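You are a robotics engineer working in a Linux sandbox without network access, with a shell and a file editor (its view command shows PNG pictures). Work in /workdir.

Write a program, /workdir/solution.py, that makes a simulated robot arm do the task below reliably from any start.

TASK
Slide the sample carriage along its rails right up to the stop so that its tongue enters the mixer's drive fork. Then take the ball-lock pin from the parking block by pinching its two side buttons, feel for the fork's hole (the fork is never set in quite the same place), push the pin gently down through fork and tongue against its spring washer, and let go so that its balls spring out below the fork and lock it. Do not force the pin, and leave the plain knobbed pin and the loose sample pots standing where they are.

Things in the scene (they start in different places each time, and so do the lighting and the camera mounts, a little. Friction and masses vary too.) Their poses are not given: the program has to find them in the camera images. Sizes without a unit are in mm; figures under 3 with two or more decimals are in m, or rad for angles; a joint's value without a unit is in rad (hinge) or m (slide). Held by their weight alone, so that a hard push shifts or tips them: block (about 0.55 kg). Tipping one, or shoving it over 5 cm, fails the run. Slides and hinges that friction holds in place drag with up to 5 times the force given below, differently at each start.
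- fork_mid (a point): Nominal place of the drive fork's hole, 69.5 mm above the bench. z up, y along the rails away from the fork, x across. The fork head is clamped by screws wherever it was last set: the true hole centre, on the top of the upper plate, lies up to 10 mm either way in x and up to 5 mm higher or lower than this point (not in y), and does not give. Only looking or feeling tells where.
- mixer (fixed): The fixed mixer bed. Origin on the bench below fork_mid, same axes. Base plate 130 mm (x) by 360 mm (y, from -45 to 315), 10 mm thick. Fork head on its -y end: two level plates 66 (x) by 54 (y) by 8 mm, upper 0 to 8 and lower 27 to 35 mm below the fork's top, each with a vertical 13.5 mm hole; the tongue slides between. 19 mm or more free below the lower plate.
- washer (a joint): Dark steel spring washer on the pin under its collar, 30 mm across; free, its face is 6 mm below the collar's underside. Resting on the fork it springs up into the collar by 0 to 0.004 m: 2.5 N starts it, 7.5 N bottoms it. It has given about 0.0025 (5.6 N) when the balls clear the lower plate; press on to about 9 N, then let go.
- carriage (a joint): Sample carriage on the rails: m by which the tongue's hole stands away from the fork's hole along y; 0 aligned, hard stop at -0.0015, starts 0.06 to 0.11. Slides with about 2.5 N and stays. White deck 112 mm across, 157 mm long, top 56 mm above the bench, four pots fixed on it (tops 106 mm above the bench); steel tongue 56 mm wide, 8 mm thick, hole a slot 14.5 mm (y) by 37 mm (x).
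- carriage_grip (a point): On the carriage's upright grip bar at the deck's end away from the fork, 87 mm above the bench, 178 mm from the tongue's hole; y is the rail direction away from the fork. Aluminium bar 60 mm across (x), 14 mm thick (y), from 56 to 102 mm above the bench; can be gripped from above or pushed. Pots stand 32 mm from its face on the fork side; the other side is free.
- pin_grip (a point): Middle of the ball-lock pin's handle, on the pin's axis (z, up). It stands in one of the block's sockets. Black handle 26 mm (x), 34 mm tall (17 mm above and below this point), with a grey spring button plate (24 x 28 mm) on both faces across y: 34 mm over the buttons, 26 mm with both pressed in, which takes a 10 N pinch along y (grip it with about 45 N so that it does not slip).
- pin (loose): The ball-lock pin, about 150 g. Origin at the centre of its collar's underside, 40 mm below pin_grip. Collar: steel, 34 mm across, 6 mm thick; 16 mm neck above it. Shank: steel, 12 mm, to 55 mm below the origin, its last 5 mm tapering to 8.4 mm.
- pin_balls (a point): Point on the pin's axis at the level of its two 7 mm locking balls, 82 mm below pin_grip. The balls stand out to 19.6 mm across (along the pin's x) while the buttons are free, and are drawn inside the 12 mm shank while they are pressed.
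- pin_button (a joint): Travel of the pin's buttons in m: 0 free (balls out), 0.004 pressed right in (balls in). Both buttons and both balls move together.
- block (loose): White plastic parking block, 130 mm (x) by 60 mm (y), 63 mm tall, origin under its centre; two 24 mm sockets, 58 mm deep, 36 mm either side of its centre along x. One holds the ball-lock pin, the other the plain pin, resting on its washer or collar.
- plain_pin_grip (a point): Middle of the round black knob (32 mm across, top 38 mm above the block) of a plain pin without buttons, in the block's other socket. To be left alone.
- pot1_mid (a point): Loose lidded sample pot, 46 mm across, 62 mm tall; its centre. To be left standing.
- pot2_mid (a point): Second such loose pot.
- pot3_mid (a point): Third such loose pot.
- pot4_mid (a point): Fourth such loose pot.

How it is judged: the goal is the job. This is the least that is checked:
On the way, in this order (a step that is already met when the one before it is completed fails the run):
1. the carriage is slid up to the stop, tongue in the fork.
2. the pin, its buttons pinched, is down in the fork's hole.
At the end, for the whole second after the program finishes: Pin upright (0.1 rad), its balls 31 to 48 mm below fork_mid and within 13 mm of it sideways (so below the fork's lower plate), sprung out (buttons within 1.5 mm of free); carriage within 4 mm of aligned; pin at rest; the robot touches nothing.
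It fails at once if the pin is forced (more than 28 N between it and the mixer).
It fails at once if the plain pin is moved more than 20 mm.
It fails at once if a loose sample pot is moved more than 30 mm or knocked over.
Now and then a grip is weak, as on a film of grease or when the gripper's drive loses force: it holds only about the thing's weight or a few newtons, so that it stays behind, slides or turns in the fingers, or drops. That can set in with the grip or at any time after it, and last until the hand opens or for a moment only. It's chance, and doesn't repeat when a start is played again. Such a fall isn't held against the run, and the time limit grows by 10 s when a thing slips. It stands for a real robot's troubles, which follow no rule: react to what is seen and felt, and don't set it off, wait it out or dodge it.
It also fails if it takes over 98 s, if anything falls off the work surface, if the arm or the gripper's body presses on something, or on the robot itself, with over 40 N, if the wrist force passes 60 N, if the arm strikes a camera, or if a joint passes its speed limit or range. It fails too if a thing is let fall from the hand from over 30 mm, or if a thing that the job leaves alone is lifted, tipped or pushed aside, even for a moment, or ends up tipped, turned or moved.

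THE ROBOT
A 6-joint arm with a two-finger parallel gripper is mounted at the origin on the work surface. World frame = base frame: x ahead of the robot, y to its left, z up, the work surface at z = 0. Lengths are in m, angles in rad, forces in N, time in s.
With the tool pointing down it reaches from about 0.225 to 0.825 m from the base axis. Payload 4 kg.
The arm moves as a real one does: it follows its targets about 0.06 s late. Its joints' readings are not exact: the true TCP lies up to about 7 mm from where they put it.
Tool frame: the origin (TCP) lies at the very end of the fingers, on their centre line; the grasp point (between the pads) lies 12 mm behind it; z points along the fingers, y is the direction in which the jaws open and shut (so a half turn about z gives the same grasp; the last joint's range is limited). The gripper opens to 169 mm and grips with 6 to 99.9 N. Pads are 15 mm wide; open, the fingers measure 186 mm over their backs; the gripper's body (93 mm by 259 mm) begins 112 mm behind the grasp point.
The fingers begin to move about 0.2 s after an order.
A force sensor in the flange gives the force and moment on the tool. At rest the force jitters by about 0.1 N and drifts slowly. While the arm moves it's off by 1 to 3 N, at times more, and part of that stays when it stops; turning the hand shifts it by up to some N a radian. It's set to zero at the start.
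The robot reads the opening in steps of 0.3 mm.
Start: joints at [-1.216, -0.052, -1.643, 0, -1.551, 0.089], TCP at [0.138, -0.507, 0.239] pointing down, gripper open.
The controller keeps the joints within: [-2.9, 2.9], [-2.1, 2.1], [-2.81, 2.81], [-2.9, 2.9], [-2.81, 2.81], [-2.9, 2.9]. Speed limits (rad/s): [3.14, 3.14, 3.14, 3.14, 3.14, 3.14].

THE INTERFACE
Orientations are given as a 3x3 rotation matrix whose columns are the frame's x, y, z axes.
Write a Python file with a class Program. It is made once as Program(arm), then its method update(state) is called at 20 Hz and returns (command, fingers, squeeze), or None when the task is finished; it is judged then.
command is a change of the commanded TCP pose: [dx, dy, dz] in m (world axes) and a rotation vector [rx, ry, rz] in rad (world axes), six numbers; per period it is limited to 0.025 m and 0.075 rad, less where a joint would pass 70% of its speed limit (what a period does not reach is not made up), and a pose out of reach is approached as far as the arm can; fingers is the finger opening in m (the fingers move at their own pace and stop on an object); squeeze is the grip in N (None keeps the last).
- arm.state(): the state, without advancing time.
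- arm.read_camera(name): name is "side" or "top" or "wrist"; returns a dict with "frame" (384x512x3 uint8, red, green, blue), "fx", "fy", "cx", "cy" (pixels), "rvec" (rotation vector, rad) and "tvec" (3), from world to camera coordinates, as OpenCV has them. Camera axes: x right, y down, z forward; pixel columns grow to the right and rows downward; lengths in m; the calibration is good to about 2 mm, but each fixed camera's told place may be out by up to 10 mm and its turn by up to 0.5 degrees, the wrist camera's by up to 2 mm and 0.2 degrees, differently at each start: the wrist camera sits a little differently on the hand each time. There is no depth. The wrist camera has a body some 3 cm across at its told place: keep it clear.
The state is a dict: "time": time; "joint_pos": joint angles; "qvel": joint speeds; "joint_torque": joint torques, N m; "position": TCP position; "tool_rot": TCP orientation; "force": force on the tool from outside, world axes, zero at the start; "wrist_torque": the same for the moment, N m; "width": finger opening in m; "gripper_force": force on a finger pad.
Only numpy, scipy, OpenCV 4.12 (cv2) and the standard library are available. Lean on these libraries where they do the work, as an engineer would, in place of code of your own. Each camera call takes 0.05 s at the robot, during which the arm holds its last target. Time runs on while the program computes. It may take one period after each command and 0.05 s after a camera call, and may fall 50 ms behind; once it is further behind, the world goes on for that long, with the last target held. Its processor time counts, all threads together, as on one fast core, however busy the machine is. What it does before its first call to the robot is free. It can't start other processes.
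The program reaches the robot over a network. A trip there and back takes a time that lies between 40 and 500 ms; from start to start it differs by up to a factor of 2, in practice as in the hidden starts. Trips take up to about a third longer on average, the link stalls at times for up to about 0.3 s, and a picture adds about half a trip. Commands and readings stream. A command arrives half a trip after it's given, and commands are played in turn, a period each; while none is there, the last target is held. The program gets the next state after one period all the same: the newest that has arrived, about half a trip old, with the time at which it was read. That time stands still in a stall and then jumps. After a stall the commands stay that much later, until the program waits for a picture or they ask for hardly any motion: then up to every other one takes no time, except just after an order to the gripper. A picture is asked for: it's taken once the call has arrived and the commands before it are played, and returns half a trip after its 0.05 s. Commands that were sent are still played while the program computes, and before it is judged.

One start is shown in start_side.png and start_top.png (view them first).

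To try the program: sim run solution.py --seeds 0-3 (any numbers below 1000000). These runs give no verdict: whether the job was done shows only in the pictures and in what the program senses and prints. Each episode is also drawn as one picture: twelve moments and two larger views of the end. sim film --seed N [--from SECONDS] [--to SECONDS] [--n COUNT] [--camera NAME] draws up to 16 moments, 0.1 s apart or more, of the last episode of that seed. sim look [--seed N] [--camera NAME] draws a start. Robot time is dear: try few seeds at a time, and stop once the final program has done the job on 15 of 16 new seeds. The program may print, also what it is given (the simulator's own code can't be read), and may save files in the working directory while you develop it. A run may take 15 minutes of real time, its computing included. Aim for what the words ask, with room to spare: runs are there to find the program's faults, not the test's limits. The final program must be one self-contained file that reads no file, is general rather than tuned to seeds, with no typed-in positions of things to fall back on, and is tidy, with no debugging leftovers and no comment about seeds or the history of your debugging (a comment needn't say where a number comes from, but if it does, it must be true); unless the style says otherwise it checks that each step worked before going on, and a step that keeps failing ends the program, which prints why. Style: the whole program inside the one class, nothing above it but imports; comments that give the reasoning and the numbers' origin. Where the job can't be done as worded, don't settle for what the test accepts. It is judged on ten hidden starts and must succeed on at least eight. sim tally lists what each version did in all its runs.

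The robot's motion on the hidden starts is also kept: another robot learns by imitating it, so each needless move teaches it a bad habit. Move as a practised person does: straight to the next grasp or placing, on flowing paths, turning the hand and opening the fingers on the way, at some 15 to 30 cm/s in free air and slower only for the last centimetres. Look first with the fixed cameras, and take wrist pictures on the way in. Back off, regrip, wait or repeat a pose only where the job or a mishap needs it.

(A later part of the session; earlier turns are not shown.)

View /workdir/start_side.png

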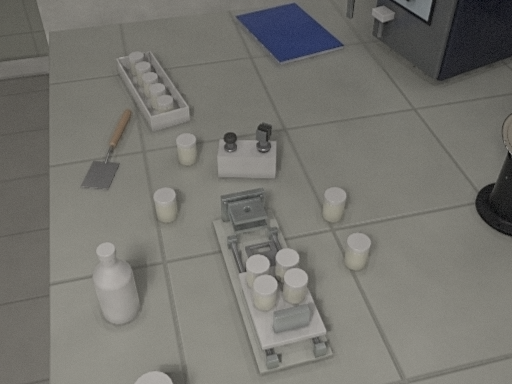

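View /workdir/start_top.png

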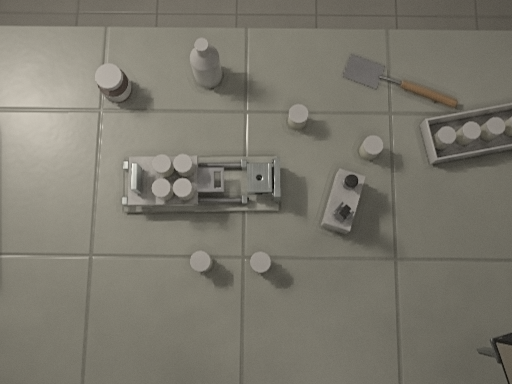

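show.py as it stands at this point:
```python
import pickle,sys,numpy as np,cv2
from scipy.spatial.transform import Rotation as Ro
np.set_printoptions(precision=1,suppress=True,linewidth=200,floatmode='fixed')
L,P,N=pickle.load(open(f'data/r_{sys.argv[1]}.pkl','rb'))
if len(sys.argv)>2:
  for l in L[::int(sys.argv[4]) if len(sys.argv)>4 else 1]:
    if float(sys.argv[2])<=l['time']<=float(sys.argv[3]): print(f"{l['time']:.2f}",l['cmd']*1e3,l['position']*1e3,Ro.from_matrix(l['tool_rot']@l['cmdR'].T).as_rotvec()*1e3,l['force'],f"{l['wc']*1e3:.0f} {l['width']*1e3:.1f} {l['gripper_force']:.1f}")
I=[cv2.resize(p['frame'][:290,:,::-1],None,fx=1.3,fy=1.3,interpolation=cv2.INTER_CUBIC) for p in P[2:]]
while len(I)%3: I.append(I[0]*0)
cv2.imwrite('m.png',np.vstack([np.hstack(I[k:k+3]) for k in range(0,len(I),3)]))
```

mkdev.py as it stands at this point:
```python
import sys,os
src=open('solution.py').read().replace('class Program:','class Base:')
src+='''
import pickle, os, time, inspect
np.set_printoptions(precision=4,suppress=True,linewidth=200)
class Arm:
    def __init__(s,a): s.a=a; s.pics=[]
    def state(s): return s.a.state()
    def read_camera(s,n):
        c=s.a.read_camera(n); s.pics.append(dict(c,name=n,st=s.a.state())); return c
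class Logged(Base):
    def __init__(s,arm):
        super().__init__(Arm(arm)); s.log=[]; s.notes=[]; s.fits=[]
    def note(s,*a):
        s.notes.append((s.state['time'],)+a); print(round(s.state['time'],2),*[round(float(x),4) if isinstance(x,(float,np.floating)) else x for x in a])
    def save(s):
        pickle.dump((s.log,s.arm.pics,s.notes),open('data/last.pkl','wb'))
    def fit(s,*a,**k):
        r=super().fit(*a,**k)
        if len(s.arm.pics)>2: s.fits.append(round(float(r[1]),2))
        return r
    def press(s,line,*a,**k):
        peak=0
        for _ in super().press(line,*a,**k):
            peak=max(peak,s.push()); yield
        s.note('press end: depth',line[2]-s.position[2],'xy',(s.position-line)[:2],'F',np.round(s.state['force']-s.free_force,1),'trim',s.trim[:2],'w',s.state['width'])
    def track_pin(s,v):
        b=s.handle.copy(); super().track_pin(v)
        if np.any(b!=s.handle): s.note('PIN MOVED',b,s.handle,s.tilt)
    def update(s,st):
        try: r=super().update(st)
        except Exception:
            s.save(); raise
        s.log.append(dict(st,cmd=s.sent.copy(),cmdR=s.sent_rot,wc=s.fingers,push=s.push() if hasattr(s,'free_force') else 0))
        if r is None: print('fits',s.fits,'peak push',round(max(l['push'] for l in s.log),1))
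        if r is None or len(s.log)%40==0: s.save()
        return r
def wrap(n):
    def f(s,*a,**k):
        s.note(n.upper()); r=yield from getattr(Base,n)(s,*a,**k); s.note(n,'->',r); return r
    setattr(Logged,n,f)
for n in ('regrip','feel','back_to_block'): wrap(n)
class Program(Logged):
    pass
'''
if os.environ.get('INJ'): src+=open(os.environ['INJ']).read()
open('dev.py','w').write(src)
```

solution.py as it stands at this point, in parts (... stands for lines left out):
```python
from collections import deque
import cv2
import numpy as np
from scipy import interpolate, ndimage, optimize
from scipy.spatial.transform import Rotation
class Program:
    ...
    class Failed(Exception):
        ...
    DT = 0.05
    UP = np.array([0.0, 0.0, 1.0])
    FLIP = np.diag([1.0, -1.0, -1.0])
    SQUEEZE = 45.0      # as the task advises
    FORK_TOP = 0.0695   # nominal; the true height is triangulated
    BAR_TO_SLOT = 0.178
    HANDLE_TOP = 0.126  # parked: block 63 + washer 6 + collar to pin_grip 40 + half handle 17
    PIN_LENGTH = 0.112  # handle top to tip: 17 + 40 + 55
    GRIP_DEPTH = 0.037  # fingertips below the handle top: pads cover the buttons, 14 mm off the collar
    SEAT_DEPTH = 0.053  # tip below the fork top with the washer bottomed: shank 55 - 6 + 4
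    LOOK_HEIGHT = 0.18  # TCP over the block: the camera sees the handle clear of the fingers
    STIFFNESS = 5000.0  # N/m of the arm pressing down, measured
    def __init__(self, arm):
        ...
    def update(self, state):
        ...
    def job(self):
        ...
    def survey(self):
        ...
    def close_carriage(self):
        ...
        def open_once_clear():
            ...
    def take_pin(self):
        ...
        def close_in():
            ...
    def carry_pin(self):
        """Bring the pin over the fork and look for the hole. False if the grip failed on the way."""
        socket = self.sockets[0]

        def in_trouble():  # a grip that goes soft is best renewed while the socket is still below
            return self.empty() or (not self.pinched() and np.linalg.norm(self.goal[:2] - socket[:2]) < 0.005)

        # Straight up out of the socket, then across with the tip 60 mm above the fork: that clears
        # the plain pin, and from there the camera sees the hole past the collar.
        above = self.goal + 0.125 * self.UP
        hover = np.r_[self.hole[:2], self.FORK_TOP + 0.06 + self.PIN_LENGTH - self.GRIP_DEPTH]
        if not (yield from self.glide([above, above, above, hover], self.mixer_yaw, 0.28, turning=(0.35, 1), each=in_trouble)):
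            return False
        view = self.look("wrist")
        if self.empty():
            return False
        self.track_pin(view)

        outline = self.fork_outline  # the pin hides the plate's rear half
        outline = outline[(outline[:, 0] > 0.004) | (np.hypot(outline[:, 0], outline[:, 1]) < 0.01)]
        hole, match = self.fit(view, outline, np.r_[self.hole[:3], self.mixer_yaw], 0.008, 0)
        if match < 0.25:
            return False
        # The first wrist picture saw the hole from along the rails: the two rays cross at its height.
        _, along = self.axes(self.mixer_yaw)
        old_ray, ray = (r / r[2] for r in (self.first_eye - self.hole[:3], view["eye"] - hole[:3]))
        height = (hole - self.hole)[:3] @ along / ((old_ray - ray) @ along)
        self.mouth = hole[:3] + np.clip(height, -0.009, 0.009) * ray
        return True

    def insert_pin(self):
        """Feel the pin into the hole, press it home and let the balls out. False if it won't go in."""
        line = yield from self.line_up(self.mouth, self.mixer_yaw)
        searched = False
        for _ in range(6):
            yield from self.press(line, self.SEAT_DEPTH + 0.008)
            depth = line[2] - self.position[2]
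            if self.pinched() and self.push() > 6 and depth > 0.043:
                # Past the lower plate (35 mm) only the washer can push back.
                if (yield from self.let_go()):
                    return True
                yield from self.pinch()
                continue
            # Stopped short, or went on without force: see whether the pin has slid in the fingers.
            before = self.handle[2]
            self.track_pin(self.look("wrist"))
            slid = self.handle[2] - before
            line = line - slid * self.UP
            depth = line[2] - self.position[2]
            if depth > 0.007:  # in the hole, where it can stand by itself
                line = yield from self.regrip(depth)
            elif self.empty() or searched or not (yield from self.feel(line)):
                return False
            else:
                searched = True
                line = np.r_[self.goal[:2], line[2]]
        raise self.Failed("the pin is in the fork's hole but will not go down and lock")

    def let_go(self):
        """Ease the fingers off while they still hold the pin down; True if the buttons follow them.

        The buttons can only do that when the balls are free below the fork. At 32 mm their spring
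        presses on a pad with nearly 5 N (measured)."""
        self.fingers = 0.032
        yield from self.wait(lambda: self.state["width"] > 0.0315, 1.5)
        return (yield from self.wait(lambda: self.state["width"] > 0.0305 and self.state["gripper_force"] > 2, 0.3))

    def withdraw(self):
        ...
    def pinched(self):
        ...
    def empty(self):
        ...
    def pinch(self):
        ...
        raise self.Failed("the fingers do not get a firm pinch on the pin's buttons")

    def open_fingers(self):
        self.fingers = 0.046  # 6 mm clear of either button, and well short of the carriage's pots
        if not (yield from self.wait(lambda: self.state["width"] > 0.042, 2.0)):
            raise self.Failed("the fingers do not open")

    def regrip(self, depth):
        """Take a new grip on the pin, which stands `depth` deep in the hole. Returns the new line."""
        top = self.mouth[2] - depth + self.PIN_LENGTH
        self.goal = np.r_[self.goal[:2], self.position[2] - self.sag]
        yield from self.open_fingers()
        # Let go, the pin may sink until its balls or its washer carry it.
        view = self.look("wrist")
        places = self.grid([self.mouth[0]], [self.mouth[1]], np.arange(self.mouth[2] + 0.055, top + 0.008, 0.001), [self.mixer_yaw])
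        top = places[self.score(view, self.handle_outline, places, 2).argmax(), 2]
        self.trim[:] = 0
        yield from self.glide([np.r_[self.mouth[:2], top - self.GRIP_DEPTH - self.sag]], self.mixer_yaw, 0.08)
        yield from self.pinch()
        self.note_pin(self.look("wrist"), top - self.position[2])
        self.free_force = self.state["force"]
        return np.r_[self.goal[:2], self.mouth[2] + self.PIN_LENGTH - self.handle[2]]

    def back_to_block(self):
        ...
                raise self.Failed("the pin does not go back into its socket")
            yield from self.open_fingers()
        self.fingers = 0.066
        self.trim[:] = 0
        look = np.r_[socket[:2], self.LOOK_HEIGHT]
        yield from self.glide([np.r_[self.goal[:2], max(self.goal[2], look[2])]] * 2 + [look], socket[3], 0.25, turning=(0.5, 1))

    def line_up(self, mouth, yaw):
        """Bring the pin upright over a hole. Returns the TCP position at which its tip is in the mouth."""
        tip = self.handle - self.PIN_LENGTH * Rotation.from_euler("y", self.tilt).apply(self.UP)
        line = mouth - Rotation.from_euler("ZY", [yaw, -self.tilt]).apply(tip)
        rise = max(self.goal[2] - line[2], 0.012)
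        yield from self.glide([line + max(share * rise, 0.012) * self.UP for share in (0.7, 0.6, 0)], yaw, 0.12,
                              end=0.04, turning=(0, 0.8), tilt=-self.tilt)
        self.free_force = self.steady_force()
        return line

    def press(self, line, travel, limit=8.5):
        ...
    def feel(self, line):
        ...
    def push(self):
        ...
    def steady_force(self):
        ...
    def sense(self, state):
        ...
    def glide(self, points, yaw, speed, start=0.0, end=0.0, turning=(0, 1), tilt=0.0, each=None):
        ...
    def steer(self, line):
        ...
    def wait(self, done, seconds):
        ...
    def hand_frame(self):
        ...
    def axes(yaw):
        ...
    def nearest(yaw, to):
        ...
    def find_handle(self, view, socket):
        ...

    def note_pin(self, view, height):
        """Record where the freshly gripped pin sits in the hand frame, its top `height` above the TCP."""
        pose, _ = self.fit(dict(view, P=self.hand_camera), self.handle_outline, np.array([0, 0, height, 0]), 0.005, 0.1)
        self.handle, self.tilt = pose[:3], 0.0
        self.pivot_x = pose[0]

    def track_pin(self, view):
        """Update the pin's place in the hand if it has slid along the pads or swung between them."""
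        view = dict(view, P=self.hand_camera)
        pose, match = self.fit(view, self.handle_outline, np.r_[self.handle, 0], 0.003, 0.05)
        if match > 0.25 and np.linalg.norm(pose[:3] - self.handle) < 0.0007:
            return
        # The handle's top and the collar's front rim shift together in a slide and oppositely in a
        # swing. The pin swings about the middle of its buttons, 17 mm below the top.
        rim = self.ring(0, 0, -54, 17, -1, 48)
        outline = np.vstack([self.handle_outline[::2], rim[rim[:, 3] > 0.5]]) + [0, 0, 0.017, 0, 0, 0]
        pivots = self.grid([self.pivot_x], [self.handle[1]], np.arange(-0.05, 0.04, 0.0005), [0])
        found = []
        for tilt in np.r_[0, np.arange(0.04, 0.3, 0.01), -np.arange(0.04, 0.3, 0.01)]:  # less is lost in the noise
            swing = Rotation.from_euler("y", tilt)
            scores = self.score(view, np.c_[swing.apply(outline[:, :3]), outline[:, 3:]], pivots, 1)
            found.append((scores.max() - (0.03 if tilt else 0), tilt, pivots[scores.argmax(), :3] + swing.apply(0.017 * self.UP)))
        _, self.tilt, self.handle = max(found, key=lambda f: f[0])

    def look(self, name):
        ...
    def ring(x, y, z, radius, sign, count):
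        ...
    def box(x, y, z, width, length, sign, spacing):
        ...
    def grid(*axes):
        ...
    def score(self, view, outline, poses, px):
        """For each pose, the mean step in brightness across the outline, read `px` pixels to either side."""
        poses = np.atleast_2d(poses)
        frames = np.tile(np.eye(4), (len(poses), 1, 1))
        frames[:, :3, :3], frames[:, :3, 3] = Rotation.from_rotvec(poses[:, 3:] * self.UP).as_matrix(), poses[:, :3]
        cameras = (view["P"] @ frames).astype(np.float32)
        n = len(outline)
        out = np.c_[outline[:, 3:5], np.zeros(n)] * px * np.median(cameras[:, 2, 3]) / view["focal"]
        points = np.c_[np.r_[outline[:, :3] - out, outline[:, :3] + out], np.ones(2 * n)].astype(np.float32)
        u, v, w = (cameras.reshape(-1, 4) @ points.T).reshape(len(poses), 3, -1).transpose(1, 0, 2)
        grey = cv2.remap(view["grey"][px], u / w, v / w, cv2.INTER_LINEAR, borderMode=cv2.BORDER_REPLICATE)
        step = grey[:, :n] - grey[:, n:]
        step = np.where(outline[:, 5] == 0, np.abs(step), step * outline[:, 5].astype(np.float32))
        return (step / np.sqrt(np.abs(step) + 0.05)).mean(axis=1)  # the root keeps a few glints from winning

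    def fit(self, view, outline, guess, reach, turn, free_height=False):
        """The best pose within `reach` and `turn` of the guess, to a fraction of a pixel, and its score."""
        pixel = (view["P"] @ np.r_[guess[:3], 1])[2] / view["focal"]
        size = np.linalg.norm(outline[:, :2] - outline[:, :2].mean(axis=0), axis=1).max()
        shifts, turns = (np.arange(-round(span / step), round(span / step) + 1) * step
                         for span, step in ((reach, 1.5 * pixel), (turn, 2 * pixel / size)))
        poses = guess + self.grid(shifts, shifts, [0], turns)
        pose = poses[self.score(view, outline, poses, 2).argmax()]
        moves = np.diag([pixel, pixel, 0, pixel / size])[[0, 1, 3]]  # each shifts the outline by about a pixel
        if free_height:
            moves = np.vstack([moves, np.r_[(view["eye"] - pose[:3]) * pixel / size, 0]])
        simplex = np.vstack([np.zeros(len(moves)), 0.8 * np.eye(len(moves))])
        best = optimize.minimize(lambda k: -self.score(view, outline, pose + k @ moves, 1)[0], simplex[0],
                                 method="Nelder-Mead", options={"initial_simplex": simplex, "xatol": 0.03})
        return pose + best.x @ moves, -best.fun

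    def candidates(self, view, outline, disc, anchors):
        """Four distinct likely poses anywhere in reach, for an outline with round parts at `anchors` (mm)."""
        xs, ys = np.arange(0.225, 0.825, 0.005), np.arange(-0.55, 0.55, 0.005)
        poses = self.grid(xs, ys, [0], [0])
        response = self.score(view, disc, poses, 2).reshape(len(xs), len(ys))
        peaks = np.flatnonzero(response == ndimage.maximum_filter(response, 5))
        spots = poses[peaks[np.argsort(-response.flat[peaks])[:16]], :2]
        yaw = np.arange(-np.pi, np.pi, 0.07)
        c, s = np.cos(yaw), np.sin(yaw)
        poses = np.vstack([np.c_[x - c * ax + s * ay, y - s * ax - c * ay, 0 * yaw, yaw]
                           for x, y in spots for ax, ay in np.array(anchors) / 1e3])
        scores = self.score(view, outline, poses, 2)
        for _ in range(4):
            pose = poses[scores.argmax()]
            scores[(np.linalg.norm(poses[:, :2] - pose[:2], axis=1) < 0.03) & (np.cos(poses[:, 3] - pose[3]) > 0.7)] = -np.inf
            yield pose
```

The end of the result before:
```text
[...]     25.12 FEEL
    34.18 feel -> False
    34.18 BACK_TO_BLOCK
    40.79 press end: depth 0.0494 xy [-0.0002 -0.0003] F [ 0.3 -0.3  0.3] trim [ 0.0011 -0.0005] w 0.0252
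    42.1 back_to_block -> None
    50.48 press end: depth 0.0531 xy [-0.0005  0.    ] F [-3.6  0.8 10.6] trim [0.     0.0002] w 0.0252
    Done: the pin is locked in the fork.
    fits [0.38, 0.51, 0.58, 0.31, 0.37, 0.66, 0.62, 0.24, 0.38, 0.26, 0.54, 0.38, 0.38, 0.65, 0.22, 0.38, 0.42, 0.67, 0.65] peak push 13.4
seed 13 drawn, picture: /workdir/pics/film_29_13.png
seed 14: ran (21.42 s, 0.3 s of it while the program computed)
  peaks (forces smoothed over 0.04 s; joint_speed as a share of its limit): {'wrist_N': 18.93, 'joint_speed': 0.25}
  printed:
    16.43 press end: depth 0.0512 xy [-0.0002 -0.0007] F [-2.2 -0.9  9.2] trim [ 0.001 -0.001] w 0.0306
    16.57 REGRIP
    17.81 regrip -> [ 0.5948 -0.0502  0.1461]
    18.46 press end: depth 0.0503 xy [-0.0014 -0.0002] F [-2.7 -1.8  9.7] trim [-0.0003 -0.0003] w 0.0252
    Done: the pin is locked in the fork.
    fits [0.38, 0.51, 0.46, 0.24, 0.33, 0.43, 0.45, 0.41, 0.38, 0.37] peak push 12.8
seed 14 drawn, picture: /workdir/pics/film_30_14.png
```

```bash
cd /workdir; python3 show.py 13 22.5 35 4 | cut -c1-110; python3 show.py 12 13.5 17 2 | cut -c1-110; python3 show.py 13
```

View /workdir/m.png

```text
23.02 [603.6  -2.2 198.6] [600.2  -2.6 206.3] [ -7.3 -34.5   0.4] [ 2.0 -3.8 -1.8] 0 25.2 44.9
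23.07 [605.6  -1.9 178.7] [600.1  -2.5 206.2] [-12.7 -86.8   0.6] [ 2.3 -3.9 -1.8] 0 25.2 44.9
23.42 [605.6  -1.9 169.8] [604.3  -1.6 193.6] [ -6.5 -29.9   1.3] [ 2.1 -4.9 -0.2] 0 25.2 44.9
23.62 [605.6  -1.9 164.7] [605.2  -2.3 176.2] [-3.6 -1.6 -0.5] [ 3.9 -4.3 -1.5] 0 25.2 44.9
23.82 [605.8  -1.6 162.1] [605.1  -2.1 170.2] [-3.5 -2.7 -0.0] [ 3.1 -3.8 -1.0] 0 25.2 44.9
24.02 [606.2  -1.7 159.9] [604.6  -1.7 165.5] [-3.6 -1.5  0.7] [ 3.4 -4.4 -1.7] 0 25.2 44.9
24.22 [606.6  -1.7 158.8] [604.7  -1.7 162.9] [-3.6 -1.1  0.7] [ 2.9 -4.0 -1.9] 0 25.2 44.9
24.42 [606.7  -1.8 157.0] [605.0  -1.6 161.1] [-3.5 -0.7  0.7] [ 3.2 -4.6 -0.9] 0 25.2 44.9
24.62 [606.7  -1.8 155.4] [605.4  -1.6 159.5] [-3.4 -1.0  0.5] [ 3.4 -4.0 -2.0] 0 25.2 44.9
24.82 [606.7  -1.8 154.8] [605.6  -1.6 158.9] [-3.4 -1.4  0.5] [ 2.4 -3.9  4.3] 0 25.2 44.9
25.28 [605.7  -0.9 156.9] [605.3  -1.5 158.6] [-3.6 -1.0  0.8] [ 3.0 -3.9  9.5] 0 25.2 44.9
25.48 [605.0  -2.7 157.1] [605.3  -1.6 158.7] [-3.5 -2.2 -0.0] [ 3.1 -3.6  8.2] 0 25.2 44.9
25.68 [606.2  -4.2 157.4] [605.2  -1.6 158.7] [-3.3 -3.3  1.9] [ 3.1 -4.0  8.3] 0 25.2 44.9
25.88 [608.2  -4.3 157.6] [605.3  -1.9 158.7] [-3.0 -2.7  3.8] [ 3.2 -2.1  7.9] 0 25.2 44.9
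26.08 [609.8  -3.1 157.8] [605.8  -2.0 158.8] [-3.1  0.7  4.0] [ 2.7 -2.3  6.2] 0 25.2 44.9
26.27 [610.3  -1.1 158.1] [606.3  -1.7 158.8] [-3.5  2.9  3.2] [ 2.0 -3.3  6.2] 0 25.2 44.9
26.48 [609.7   0.8 158.3] [606.4  -1.6 158.8] [-4.1  3.7 -2.5] [ 1.4 -3.1  6.3] 0 25.2 44.9
26.68 [608.2   2.1 158.6] [606.5  -0.6 158.8] [-4.8  3.7 -6.8] [ 2.4 -5.3  6.3] 0 25.2 44.9
26.88 [606.3   2.6 158.7] [607.1   0.9 159.1] [-4.5  0.1 -5.5] [ 2.8 -4.5  3.5] 0 25.2 44.9
27.07 [604.3   2.2 158.6] [604.9   2.4 159.2] [-3.7  0.4 -1.8] [ 3.4 -3.5  1.1] 0 25.2 44.9
27.28 [602.7   1.1 158.3] [602.5   2.7 159.2] [-2.9  0.6  5.1] [ 4.0 -4.2 -1.2] 0 25.2 44.9
27.48 [601.7  -0.7 157.8] [601.0   2.5 159.3] [-2.9 -0.0  4.5] [ 3.8 -3.6 -1.3] 0 25.2 44.9
27.68 [601.5  -2.7 157.4] [600.3   1.6 159.2] [-2.7 -0.7  4.2] [ 3.7 -3.8 -0.5] 0 25.2 44.9
27.88 [602.0  -4.6 157.0] [600.1  -1.7 158.8] [-2.5 -0.7  1.7] [ 3.1 -3.5 -1.3] 0 25.2 44.9
28.08 [603.1  -6.2 156.5] [600.4  -4.0 158.8] [-2.1 -1.6  0.8] [ 3.7 -2.7 -0.5] 0 25.2 44.9
28.28 [604.8  -7.4 156.6] [601.1  -6.0 159.0] [-2.9 -1.4  0.8] [ 2.0 -3.2  4.5] 0 25.2 44.9
28.48 [606.7  -7.9 156.9] [602.6  -7.3 159.0] [-3.5  0.4  0.8] [ 1.3 -2.8  6.0] 0 25.2 44.9
28.68 [608.7  -7.8 157.1] [604.9  -8.1 159.0] [-4.1 -0.3  0.6] [ 2.6 -3.6  5.8] 0 25.2 44.9
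28.88 [610.5  -7.0 157.3] [607.1  -8.2 159.1] [-4.4 -0.3  0.6] [ 1.5 -4.3  5.2] 0 25.2 44.9
29.08 [612.1  -5.8 157.6] [609.3  -8.1 159.1] [-4.5 -0.7 -0.2] [ 2.6 -4.1  5.3] 0 25.2 44.9
29.28 [613.2  -4.1 157.8] [610.9  -8.0 159.1] [-4.7 -0.7 -2.3] [ 2.0 -4.2  3.9] 0 25.2 44.9
29.48 [613.7  -2.2 157.9] [612.4  -5.3 159.1] [-5.3 -1.9 -5.4] [ 2.9 -4.8  3.0] 0 25.2 44.9
29.68 [613.7  -0.2 157.9] [613.5  -2.2 159.1] [-4.3 -3.3 -1.4] [ 3.6 -5.6  2.5] 0 25.2 44.9
29.88 [613.1   1.8 157.9] [612.9   0.3 159.2] [-3.7 -1.8  0.1] [ 3.8 -5.1  2.0] 0 25.2 44.9
30.08 [612.0   3.4 157.9] [612.6   2.3 159.2] [-3.6 -1.2  0.6] [ 3.2 -4.8  2.0] 0 25.2 44.9
30.28 [610.5   4.8 157.8] [611.3   4.1 159.2] [-3.2 -0.6  0.7] [ 3.8 -4.5  1.8] 0 25.2 44.9
30.48 [608.8   5.7 157.6] [608.8   5.3 159.2] [-3.3  0.4  0.8] [ 4.0 -4.2  1.2] 0 25.2 44.9
30.68 [606.8   6.1 157.5] [607.0   6.0 159.2] [-3.4 -0.2  1.0] [ 3.8 -4.5  1.7] 0 25.2 44.9
30.88 [604.8   6.0 157.4] [605.2   6.4 159.1] [-3.2 -1.0  3.5] [ 4.1 -3.7  2.0] 0 25.2 44.9
31.07 [602.9   5.4 157.4] [603.4   6.3 159.1] [-3.1 -1.3  3.3] [ 4.6 -4.7  2.9] 0 25.2 44.9
31.27 [601.2   4.4 157.4] [601.5   6.1 159.1] [-3.2 -1.3  2.6] [ 4.2 -4.4  3.0] 0 25.2 44.9
31.48 [599.8   2.9 157.5] [599.8   6.0 159.1] [-3.2 -1.2  2.9] [ 4.2 -3.7  3.3] 0 25.2 44.9
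31.68 [598.7   1.2 157.6] [598.3   4.8 159.1] [-3.0 -0.9  3.3] [ 4.7 -3.6  4.1] 0 25.2 44.9
31.88 [598.1  -0.7 157.7] [597.1   2.0 159.1] [-2.8 -0.3  1.4] [ 3.5 -3.4  3.9] 0 25.2 44.9
32.08 [598.0  -2.7 157.8] [596.5  -0.3 159.1] [-2.5 -0.2  0.6] [ 3.6 -3.5  3.2] 0 25.2 44.9
32.28 [598.3  -4.6 157.9] [596.4  -2.4 159.1] [-2.2 -0.1  0.3] [ 4.0 -2.9  3.3] 0 25.2 44.9
32.48 [599.0  -6.5 157.8] [596.4  -4.7 159.1] [-3.1 -0.2  0.5] [ 3.8 -3.1  1.9] 0 25.2 44.9
32.68 [600.1  -8.2 157.8] [596.7  -6.6 159.1] [-3.4 -0.3  0.6] [ 2.9 -3.1  2.3] 0 25.2 44.9
32.88 [601.6  -9.5 157.7] [598.6  -8.3 159.1] [-3.6 -1.0  0.6] [ 3.2 -3.3  2.1] 0 25.2 44.9
33.08 [603.3 -10.5 157.6] [600.7  -9.5 159.1] [-3.6 -1.8  0.7] [ 2.7 -3.2  2.5] 0 25.2 44.9
33.28 [605.2 -11.2 157.6] [602.4 -10.5 159.1] [-3.5 -1.2  0.7] [ 2.3 -3.2  2.6] 0 25.2 44.9
33.48 [607.2 -11.4 157.5] [604.1 -11.1 159.1] [-3.6 -1.0  0.7] [ 2.1 -3.8  2.5] 0 25.2 44.9
33.68 [609.2 -11.2 157.5] [606.1 -11.4 159.2] [-3.8 -0.9  0.7] [ 2.4 -3.6  2.3] 0 25.2 44.9
33.88 [611.1 -10.6 157.5] [607.1 -11.3 159.1] [-3.9  1.5  0.7] [ 2.6 -3.7  3.6] 0 25.2 44.9
34.08 [612.8  -9.7 157.6] [609.2 -11.2 159.1] [-3.9  1.1  0.2] [ 2.8 -3.6  2.2] 0 25.2 44.9
34.45 [613.2  -9.4 166.1] [611.6 -11.0 159.2] [-4.0 -0.1 -1.6] [ 1.8 -3.7  2.4] 0 25.2 44.9
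34.65 [612.9 -10.2 198.0] [612.4  -9.8 167.6] [-4.0  0.7  0.1] [ 3.8 -4.1 -3.6] 0 25.2 44.9
34.85 [597.6 -45.9 218.2] [611.6  -9.4 202.6] [-3.5  0.6  3.4] [ 4.3 -0.5  0.2] 0 25.2 44.9
13.51 [549.5  13.4 154.6] [548.3  14.2 167.1] [-3.8 -0.7  1.9] [ 1.1 -1.3 -2.1] 0 25.2 45.0
13.61 [549.7  13.3 152.3] [548.1  14.2 160.7] [-3.8 -0.1  1.7] [ 1.8 -1.6 -1.6] 0 25.2 45.0
13.71 [549.9  13.2 150.6] [548.3  14.0 157.3] [-3.7 -0.7  1.3] [ 0.1 -2.0 -1.7] 0 25.2 45.0
13.81 [550.2  13.1 149.4] [548.4  14.0 154.8] [-3.7 -1.0  1.2] [ 1.1 -1.1 -0.9] 0 25.2 45.0
13.91 [550.4  13.0 148.3] [548.6  14.0 152.9] [-3.7 -1.1  1.3] [ 0.7 -1.6 -0.4] 0 25.2 45.0
14.01 [550.5  12.9 147.2] [548.8  14.0 151.5] [-3.7 -1.0  1.2] [ 1.1 -1.6 -1.1] 0 25.2 45.0
14.11 [550.6  12.8 146.1] [549.0  13.7 150.4] [-3.7 -1.0  0.9] [ 1.5 -1.4 -0.8] 0 25.2 45.0
14.21 [550.7  12.8 145.1] [549.2  13.4 149.3] [-3.7 -0.9  0.7] [ 1.2 -1.5 -1.4] 0 25.2 45.0
14.31 [550.7  12.8 144.0] [549.3  13.2 148.2] [-3.7 -0.9  0.6] [ 0.6 -1.0 -1.4] 0 25.2 45.0
14.41 [550.7  12.8 143.2] [549.4  13.0 147.6] [-3.7 -1.1  0.5] [ 1.1 -1.2  3.2] 0 25.2 45.0
14.73 [550.7  13.7 145.2] [549.6  13.1 147.3] [-3.7 -1.9  0.6] [ 0.5 -1.5 10.2] 0 25.2 45.0
14.83 [549.7  13.7 145.3] [549.6  13.0 147.3] [-3.7 -1.7  0.6] [ 0.9 -1.1 10.4] 0 25.2 45.0
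14.93 [549.0  12.9 145.5] [549.4  13.1 147.3] [-3.7 -1.5 -0.0] [ 0.5 -1.3  8.0] 0 25.2 45.0
15.03 [548.9  11.9 145.6] [549.2  13.1 147.4] [-3.6 -2.2 -0.1] [ 1.0 -1.5  6.9] 0 25.2 45.0
15.13 [549.4  11.0 145.7] [549.2  13.0 147.4] [-3.5 -3.1  0.6] [ 0.8 -0.7  6.3] 0 25.2 45.0
15.23 [550.2  10.4 145.8] [549.3  12.3 147.4] [-3.4 -3.5  1.1] [ 0.2 -0.4  5.4] 0 25.2 45.0
15.33 [551.2  10.1 145.8] [549.4  11.4 147.2] [-3.5 -3.5  1.2] [ 0.8 -1.7  1.5] 0 25.2 45.0
15.43 [550.4   9.8 145.1] [549.2  10.4 146.0] [-3.7 -1.3  0.4] [ 1.8 -0.4 -1.2] 0 25.2 45.0
15.53 [550.4   9.8 144.0] [549.4   9.5 145.3] [-3.8  0.2 -0.9] [ 3.3 -0.9 -0.7] 0 25.2 45.0
15.63 [550.5   9.8 143.0] [549.4   9.3 145.4] [-3.8  0.2 -0.7] [ 1.7 -0.6 -1.0] 0 25.2 45.0
15.73 [550.5   9.8 141.9] [549.4   9.5 145.3] [-3.8  0.2 -0.3] [ 1.6 -0.8 -0.4] 0 25.2 45.0
15.83 [550.5   9.8 140.7] [549.5   9.6 144.6] [-3.7 -0.5 -0.2] [ 1.8 -1.3 -1.2] 0 25.2 45.0
15.93 [550.5   9.8 139.2] [549.6   9.7 143.6] [-3.7 -1.4  0.0] [ 1.6 -1.3 -0.8] 0 25.2 45.0
16.03 [550.5   9.8 138.2] [549.8   9.7 142.6] [-3.6 -2.3  0.1] [ 2.4 -1.1  1.1] 0 25.2 45.0
16.13 [550.5   9.8 136.9] [549.7   9.7 141.3] [-3.6 -2.7  0.1] [ 2.7 -1.4 -0.4] 0 25.2 45.0
16.23 [550.6   9.8 135.2] [549.7   9.7 140.3] [-3.5 -3.0  0.1] [ 3.8 -1.5 -0.4] 0 25.2 45.0
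16.33 [550.8   9.8 133.3] [549.6   9.7 138.9] [-3.5 -2.6  0.1] [ 3.9 -1.5 -0.4] 0 25.2 45.0
16.43 [550.9   9.8 131.2] [549.7   9.7 136.8] [-3.6 -2.3  0.1] [ 3.7 -1.5 -0.5] 0 25.2 45.0
16.53 [551.0   9.8 129.2] [549.8   9.6 134.8] [-3.7 -1.9 -0.0] [ 3.8 -1.4 -0.2] 0 25.2 45.0
16.63 [551.2   9.8 126.8] [549.9   9.3 132.4] [-3.6 -1.6 -0.7] [ 3.9 -1.0 -0.8] 0 25.2 45.0
16.73 [551.4   9.8 124.6] [550.0   9.3 130.2] [-3.7 -1.3 -0.7] [ 4.5 -1.3 -0.6] 0 25.2 45.0
16.83 [551.6   9.8 122.3] [550.0   9.5 127.8] [-3.7 -0.9 -0.3] [ 3.8 -1.5 -0.5] 0 25.2 45.0
16.93 [551.7   9.8 119.9] [550.1   9.6 125.5] [-3.8 -0.6 -0.0] [ 4.2 -1.8 -0.8] 0 25.2 45.0
```

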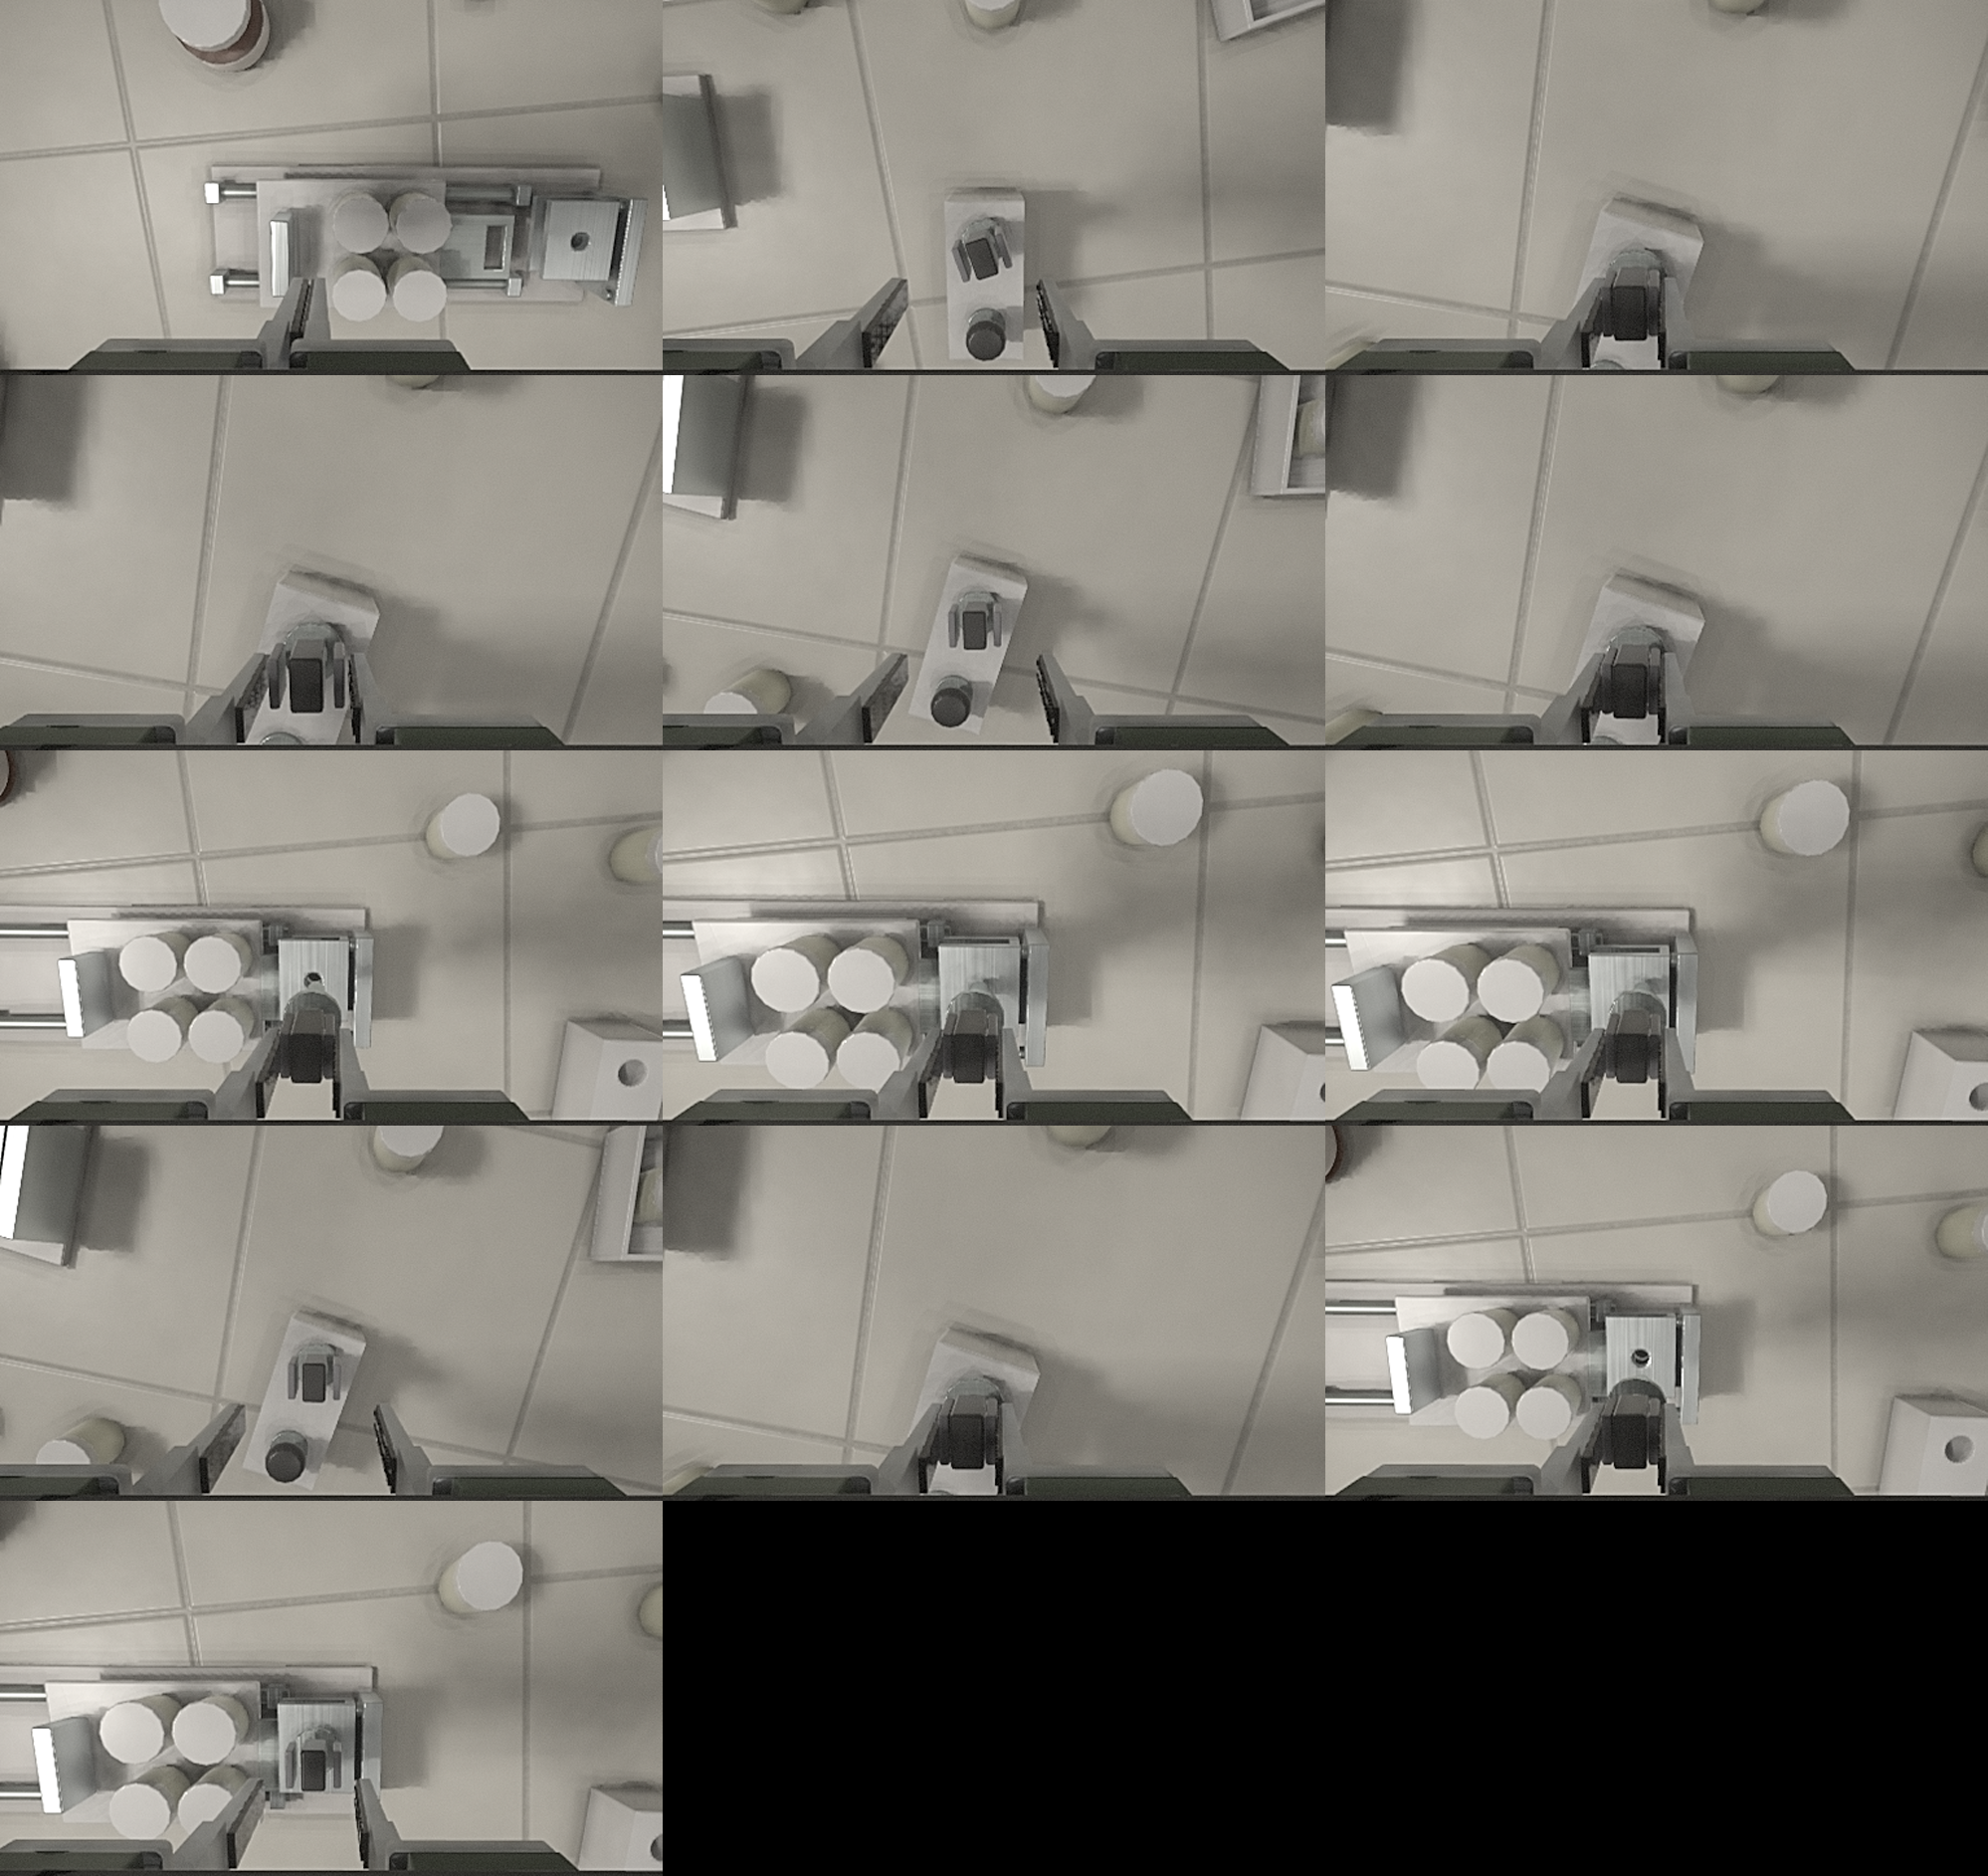

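```bash
cd /workdir; python3 show.py 13 49 49.3 | cut -c1-110; cat > t4.py <<'E'
import pickle,numpy as np,cv2
from solution import Program
np.set_printoptions(precision=4,suppress=True,linewidth=200)
class A:
    def read_camera(s,n): return s.c
    def state(s): return s.c['st']
a=A();p=Program(a)
def V(c): a.c=c; return p.look('x')
pl=p.box(0,0,-3,24,34,-1,2); pl=pl[pl[:,4]!=0]
H2=np.vstack([p.handle_outline,pl])
for k in range(15):
    L,P,N=pickle.load(open(f'data/r_{k}.pkl','rb'))
    v=V(P[3]);st=P[4]['st'];g=np.r_[st['position'][:2],.126,0]
    out=[]
    for H in (p.handle_outline,H2):
        b,q=p.fit(v,H,g,.018,1.57); b2,q2=p.fit(v,H,b+[0,0,0,1.57],.012,.7)
        out.append(f'{b} {q:.2f} cross {q2:.2f}')
    print(k,*out)
E
python3 t4.py
```

```text
49.02 [606.5  -2.1 112.1] [605.2  -1.9 117.2] [-3.2 -0.6  0.5] [ 1.8 -3.0 -0.5] 0 25.2 45.0
49.07 [606.5  -2.1 111.0] [605.2  -1.9 116.3] [-3.2 -0.7  0.5] [ 1.7 -3.4 -1.4] 0 25.2 45.0
49.12 [606.5  -2.1 109.8] [605.2  -1.9 115.1] [-3.2 -0.7  0.5] [ 1.3 -3.3 -1.0] 0 25.2 45.0
49.17 [606.5  -2.1 109.0] [605.2  -1.9 114.3] [-3.2 -0.8  0.4] [ 1.6 -3.6 -0.4] 0 25.2 45.0
49.23 [606.5  -2.1 107.9] [605.1  -1.9 113.0] [-3.2 -0.8  0.3] [ 1.4 -3.8 -0.5] 0 25.2 45.0
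49.27 [606.4  -2.1 106.8] [605.1  -1.9 112.1] [-3.2 -0.8  0.3] [ 1.7 -3.0 -1.0] 0 25.2 45.0
Traceback (most recent call last):
  File "/workdir/t4.py", line 16, in <module>
    b,q=p.fit(v,H,g,.018,1.57); b2,q2=p.fit(v,H,b+[0,0,0,1.57],.012,.7)
        ~~~~~^^^^^^^^^^^^^^^^^
  File "/workdir/solution.py", line 528, in fit
    pose = poses[self.score(view, outline, poses, 2).argmax()]
                 ~~~~~~~~~~^^^^^^^^^^^^^^^^^^^^^^^^^
  File "/workdir/solution.py", line 516, in score
    grey = cv2.remap(view["grey"][px], u / w, v / w, cv2.INTER_LINEAR, borderMode=cv2.BORDER_REPLICATE)
cv2.error: OpenCV(4.12.0) /io/opencv/modules/imgproc/src/imgwarp.cpp:1713: error: (-215:Assertion failed) dst.cols < SHRT_MAX && dst.rows < SHRT_MAX && src.cols < SHRT_MAX && src.rows < SHRT_MAX in function 'remap'
```

```bash
cd /workdir; python3 - <<'E'
s=open('solution.py').read()
def rep(a,b):
    global s
    assert s.count(a)==1,(s.count(a),a)
    s=s.replace(a,b)
rep('''        poses = np.atleast_2d(poses)
''','''        poses = np.atleast_2d(poses)
        if len(poses) > 30000:  # cv2.remap takes fewer than 32767 rows
            return np.concatenate([self.score(view, outline, half, px) for half in np.array_split(poses, 2)])
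''')
a=s.index('    def insert_pin');b=s.index('    def let_go')
s=s[:a]+'''    def insert_pin(self):
        """Feel the pin into the hole, press it home and let the balls out. False if it won't go in."""
        line = yield from self.line_up(self.mouth, self.mixer_yaw)
        searched = False
        for _ in range(6):
            yield from self.press(line, self.SEAT_DEPTH + 0.008)
            depth = line[2] - self.position[2]
            if self.pinched() and self.push() > 6 and depth > 0.043:
                # Past the lower plate (35 mm) only the washer can push back.
                if (yield from self.let_go()):
                    return True
            elif self.empty():
                if depth < -0.03:  # lost too high up to have dropped into the hole
                    return False
            else:
                # Stopped short, or went on without force: the pin may have slid in the fingers.
                height = self.handle[2]
                self.track_pin(self.look("wrist"), may_swing=False)
                line = line - (self.handle[2] - height) * self.UP
                if line[2] - self.position[2] < 0.007:  # the tip stands on the plate
                    if searched or not (yield from self.feel()):
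                        return False
                    searched, line = True, np.r_[self.goal[:2], line[2]]
                    continue
            line = yield from self.regrip()
        raise self.Failed("the pin is in the fork's hole but will not go down and lock")

'''+s[b:]
a=s.index('    def regrip');b=s.index('    def line_up')
s=s[:a]+'''    def regrip(self):
        """Take a new grip on the pin in the fork's hole, where it stands by itself. Returns the new line."""
        self.goal = np.r_[self.goal[:2], self.position[2] - self.sag]
        yield from self.open_fingers()
        # Let go, the pin sinks until its balls or its washer carry it: look for it along the hole's axis.
        view = self.look("wrist")
        heights = self.mouth[2] + self.PIN_LENGTH - np.arange(0.004, self.SEAT_DEPTH + 0.004, 0.001)
        matches = self.score(view, self.handle_outline, self.grid(*self.mouth[:2], heights, self.mixer_yaw), 2)
        if matches.max() < 0.2:
            raise self.Failed("the pin slipped and does not stand in the fork's hole")
        top = heights[matches.argmax()]
        yield from self.glide([np.r_[self.mouth[:2], top - self.GRIP_DEPTH - self.sag]], self.mixer_yaw, 0.08)
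        yield from self.pinch()
        self.note_pin(self.look("wrist"), top - self.position[2])
        self.free_force = self.state["force"]
        return np.r_[self.mouth[:2], self.mouth[2] + self.PIN_LENGTH - self.handle[2]]

    def back_to_block(self):
        """After a mishap: put the pin, if still held, back in its socket, and get set to take it anew."""
        socket = self.sockets[0]
        if not self.empty():
            parked = 0.049  # the tip's depth with the washer resting on the block
            mouth = socket[:3] - (self.PIN_LENGTH - parked) * self.UP
            if np.linalg.norm(self.goal[:2] - socket[:2]) > 0.02:
                hover = np.r_[socket[:2], self.FORK_TOP + 0.06 + self.PIN_LENGTH - self.handle[2]]
                yield from self.glide([np.r_[self.goal[:2], hover[2]]] * 3 + [hover], socket[3], 0.25,
                                      turning=(0.3, 1), tilt=-self.tilt)
                line = yield from self.line_up(mouth, socket[3])
            else:  # only just lifted: straight back down
                line = np.r_[socket[:2], mouth[2] + self.PIN_LENGTH - self.handle[2]]
                yield from self.glide([np.r_[line[:2], self.goal[2]]], socket[3], 0.1)
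                yield from self.wait(lambda: False, 0.3)  # the force reads true only once the arm has stopped
                self.free_force = self.state["force"]
            yield from self.press(line, parked, limit=5)
            yield from self.open_fingers()
        self.fingers = 0.066
        self.trim[:] = 0
        look = np.r_[socket[:2], self.LOOK_HEIGHT]
        rise = np.r_[self.goal[:2], max(self.goal[2], look[2])]
        yield from self.glide([rise, rise, look], socket[3], 0.25, turning=(0.5, 1))

'''+s[b:]
rep('''            yield from self.press(line, parked, limit=5)
''','''            yield from self.press(line, parked, limit=5)
            self.track_pin(self.look("wrist"), may_swing=False)
            if not self.empty() and self.position[2] + self.handle[2] - self.PIN_LENGTH > mouth[2] - 0.02:
                raise self.Failed("the pin does not go back into its socket")
''')
a=s.index('    def feel');b=s.index('    def push')
s=s[:a]+'''    def feel(self):
        """Slide the tip over the plate in a spiral, pressing with 5 N, until it dips into the hole."""
        centre, level, angle = self.goal[:2], self.position[2], 0.0
        pitch = 0.0035 / (2 * np.pi)  # the taper finds the hole from 2.5 mm off, so the turns overlap
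        z = level - self.sag - 4 / self.STIFFNESS
        deadline = self.state["time"] + 15
        while pitch * angle < 0.010 and self.state["time"] < deadline and not self.empty():
            if self.position[2] < level - 0.0015:
                self.goal = np.r_[self.position[:2], z]
                return True
            if self.fresh and self.push() < 2:  # nothing under the tip: stay there and sink
                z -= 0.007 * self.DT
            elif self.fresh:
                angle += 0.010 * self.DT / (pitch * np.hypot(1, angle))
                z += 0.15 * min(self.push() - 5, 3) / self.STIFFNESS
            self.goal = np.r_[centre + pitch * angle * np.array([np.cos(angle), np.sin(angle)]), z]
            yield
        return False

'''+s[b:]
rep('''        self.track_pin(view)

        outline''','''        self.track_pin(view, may_swing=True)

        outline''')
rep('def track_pin(self, view):','def track_pin(self, view, may_swing):')
rep('''        # swing. The pin swings about the middle of its buttons, 17 mm below the top.
''','''        # swing, which is about the middle of the buttons, 17 mm below the top. The rim is clear
        # enough for that only high above the fork, and a swing under 0.04 rad is lost in the noise.
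        tilts = np.r_[0, np.arange(0.04, 0.3, 0.01), -np.arange(0.04, 0.3, 0.01)] if may_swing else [self.tilt]
''')
rep('''        for tilt in np.r_[0, np.arange(0.04, 0.3, 0.01), -np.arange(0.04, 0.3, 0.01)]:  # less is lost in the noise
''','''        for tilt in tilts:
''')
rep('self.grid([self.pivot_x], [self.handle[1]], np.arange(-0.05, 0.04, 0.0005), [0])','self.grid(self.pivot_x, self.handle[1], np.arange(-0.02, 0.04, 0.0005), 0)')
s=s.replace('shifts, shifts, [0], turns','shifts, shifts, 0, turns').replace('xs, ys, [0], [0]','xs, ys, 0, 0')
open('solution.py','w').write(s)
s=open('mkdev.py').read().replace('def track_pin(s,v):','def track_pin(s,v,**k):').replace('track_pin(v)','track_pin(v,**k)');open('mkdev.py','w').write(s)
E
python3 t4.py
```

```text
0 [ 0.4989 -0.2975  0.126   0.4162] 0.65 cross 0.37 [ 0.4989 -0.2976  0.126   0.409 ] 0.61 cross 0.33
1 [ 0.5398 -0.2835  0.126  -0.049 ] 0.57 cross 0.36 [ 0.5398 -0.2836  0.126  -0.0537] 0.54 cross 0.30
2 [ 0.5053 -0.3079  0.126  -0.0605] 0.61 cross 0.40 [ 0.5053 -0.3079  0.126  -0.0621] 0.57 cross 0.33
3 [ 0.4445 -0.275   0.126   0.1623] 0.63 cross 0.36 [ 0.4445 -0.275   0.126   0.1586] 0.55 cross 0.27
4 [ 0.4479 -0.2766  0.126   0.7045] 0.51 cross 0.34 [ 0.4478 -0.2765  0.126   0.7142] 0.50 cross 0.30
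5 [ 0.5083 -0.3227  0.126   0.4749] 0.62 cross 0.39 [ 0.5082 -0.3226  0.126   0.4763] 0.58 cross 0.34
6 [ 0.5331 -0.2916  0.126   0.0562] 0.56 cross 0.36 [ 0.5331 -0.2915  0.126   0.0538] 0.56 cross 0.26
7 [ 0.5825 -0.2745  0.126  -0.1339] 0.58 cross 0.38 [ 0.5826 -0.2746  0.126  -0.1221] 0.55 cross 0.27
8 [ 0.465  -0.3162  0.126   0.1455] 0.61 cross 0.37 [ 0.465  -0.3161  0.126   0.1545] 0.57 cross 0.24
9 [ 0.5193 -0.3288  0.126   0.441 ] 0.45 cross 0.32 [ 0.5192 -0.3286  0.126   0.4689] 0.42 cross 0.29
10 [ 0.585  -0.2904  0.126   0.5207] 0.56 cross 0.38 [ 0.585  -0.2904  0.126   0.5105] 0.52 cross 0.29
11 [ 0.5132 -0.2655  0.126  -0.4355] 0.64 cross 0.35 [ 0.5132 -0.2656  0.126  -0.4361] 0.61 cross 0.28
12 [ 0.4421 -0.2555  0.126  -0.3867] 0.59 cross 0.37 [ 0.4421 -0.2554  0.126  -0.3846] 0.52 cross 0.27
13 [ 0.5004 -0.2704  0.126   0.169 ] 0.58 cross 0.37 [ 0.5002 -0.2703  0.126   0.1848] 0.54 cross 0.33
14 [ 0.5711 -0.2906  0.126   0.0407] 0.46 cross 0.33 [ 0.5712 -0.2907  0.126   0.0337] 0.45 cross 0.22
```

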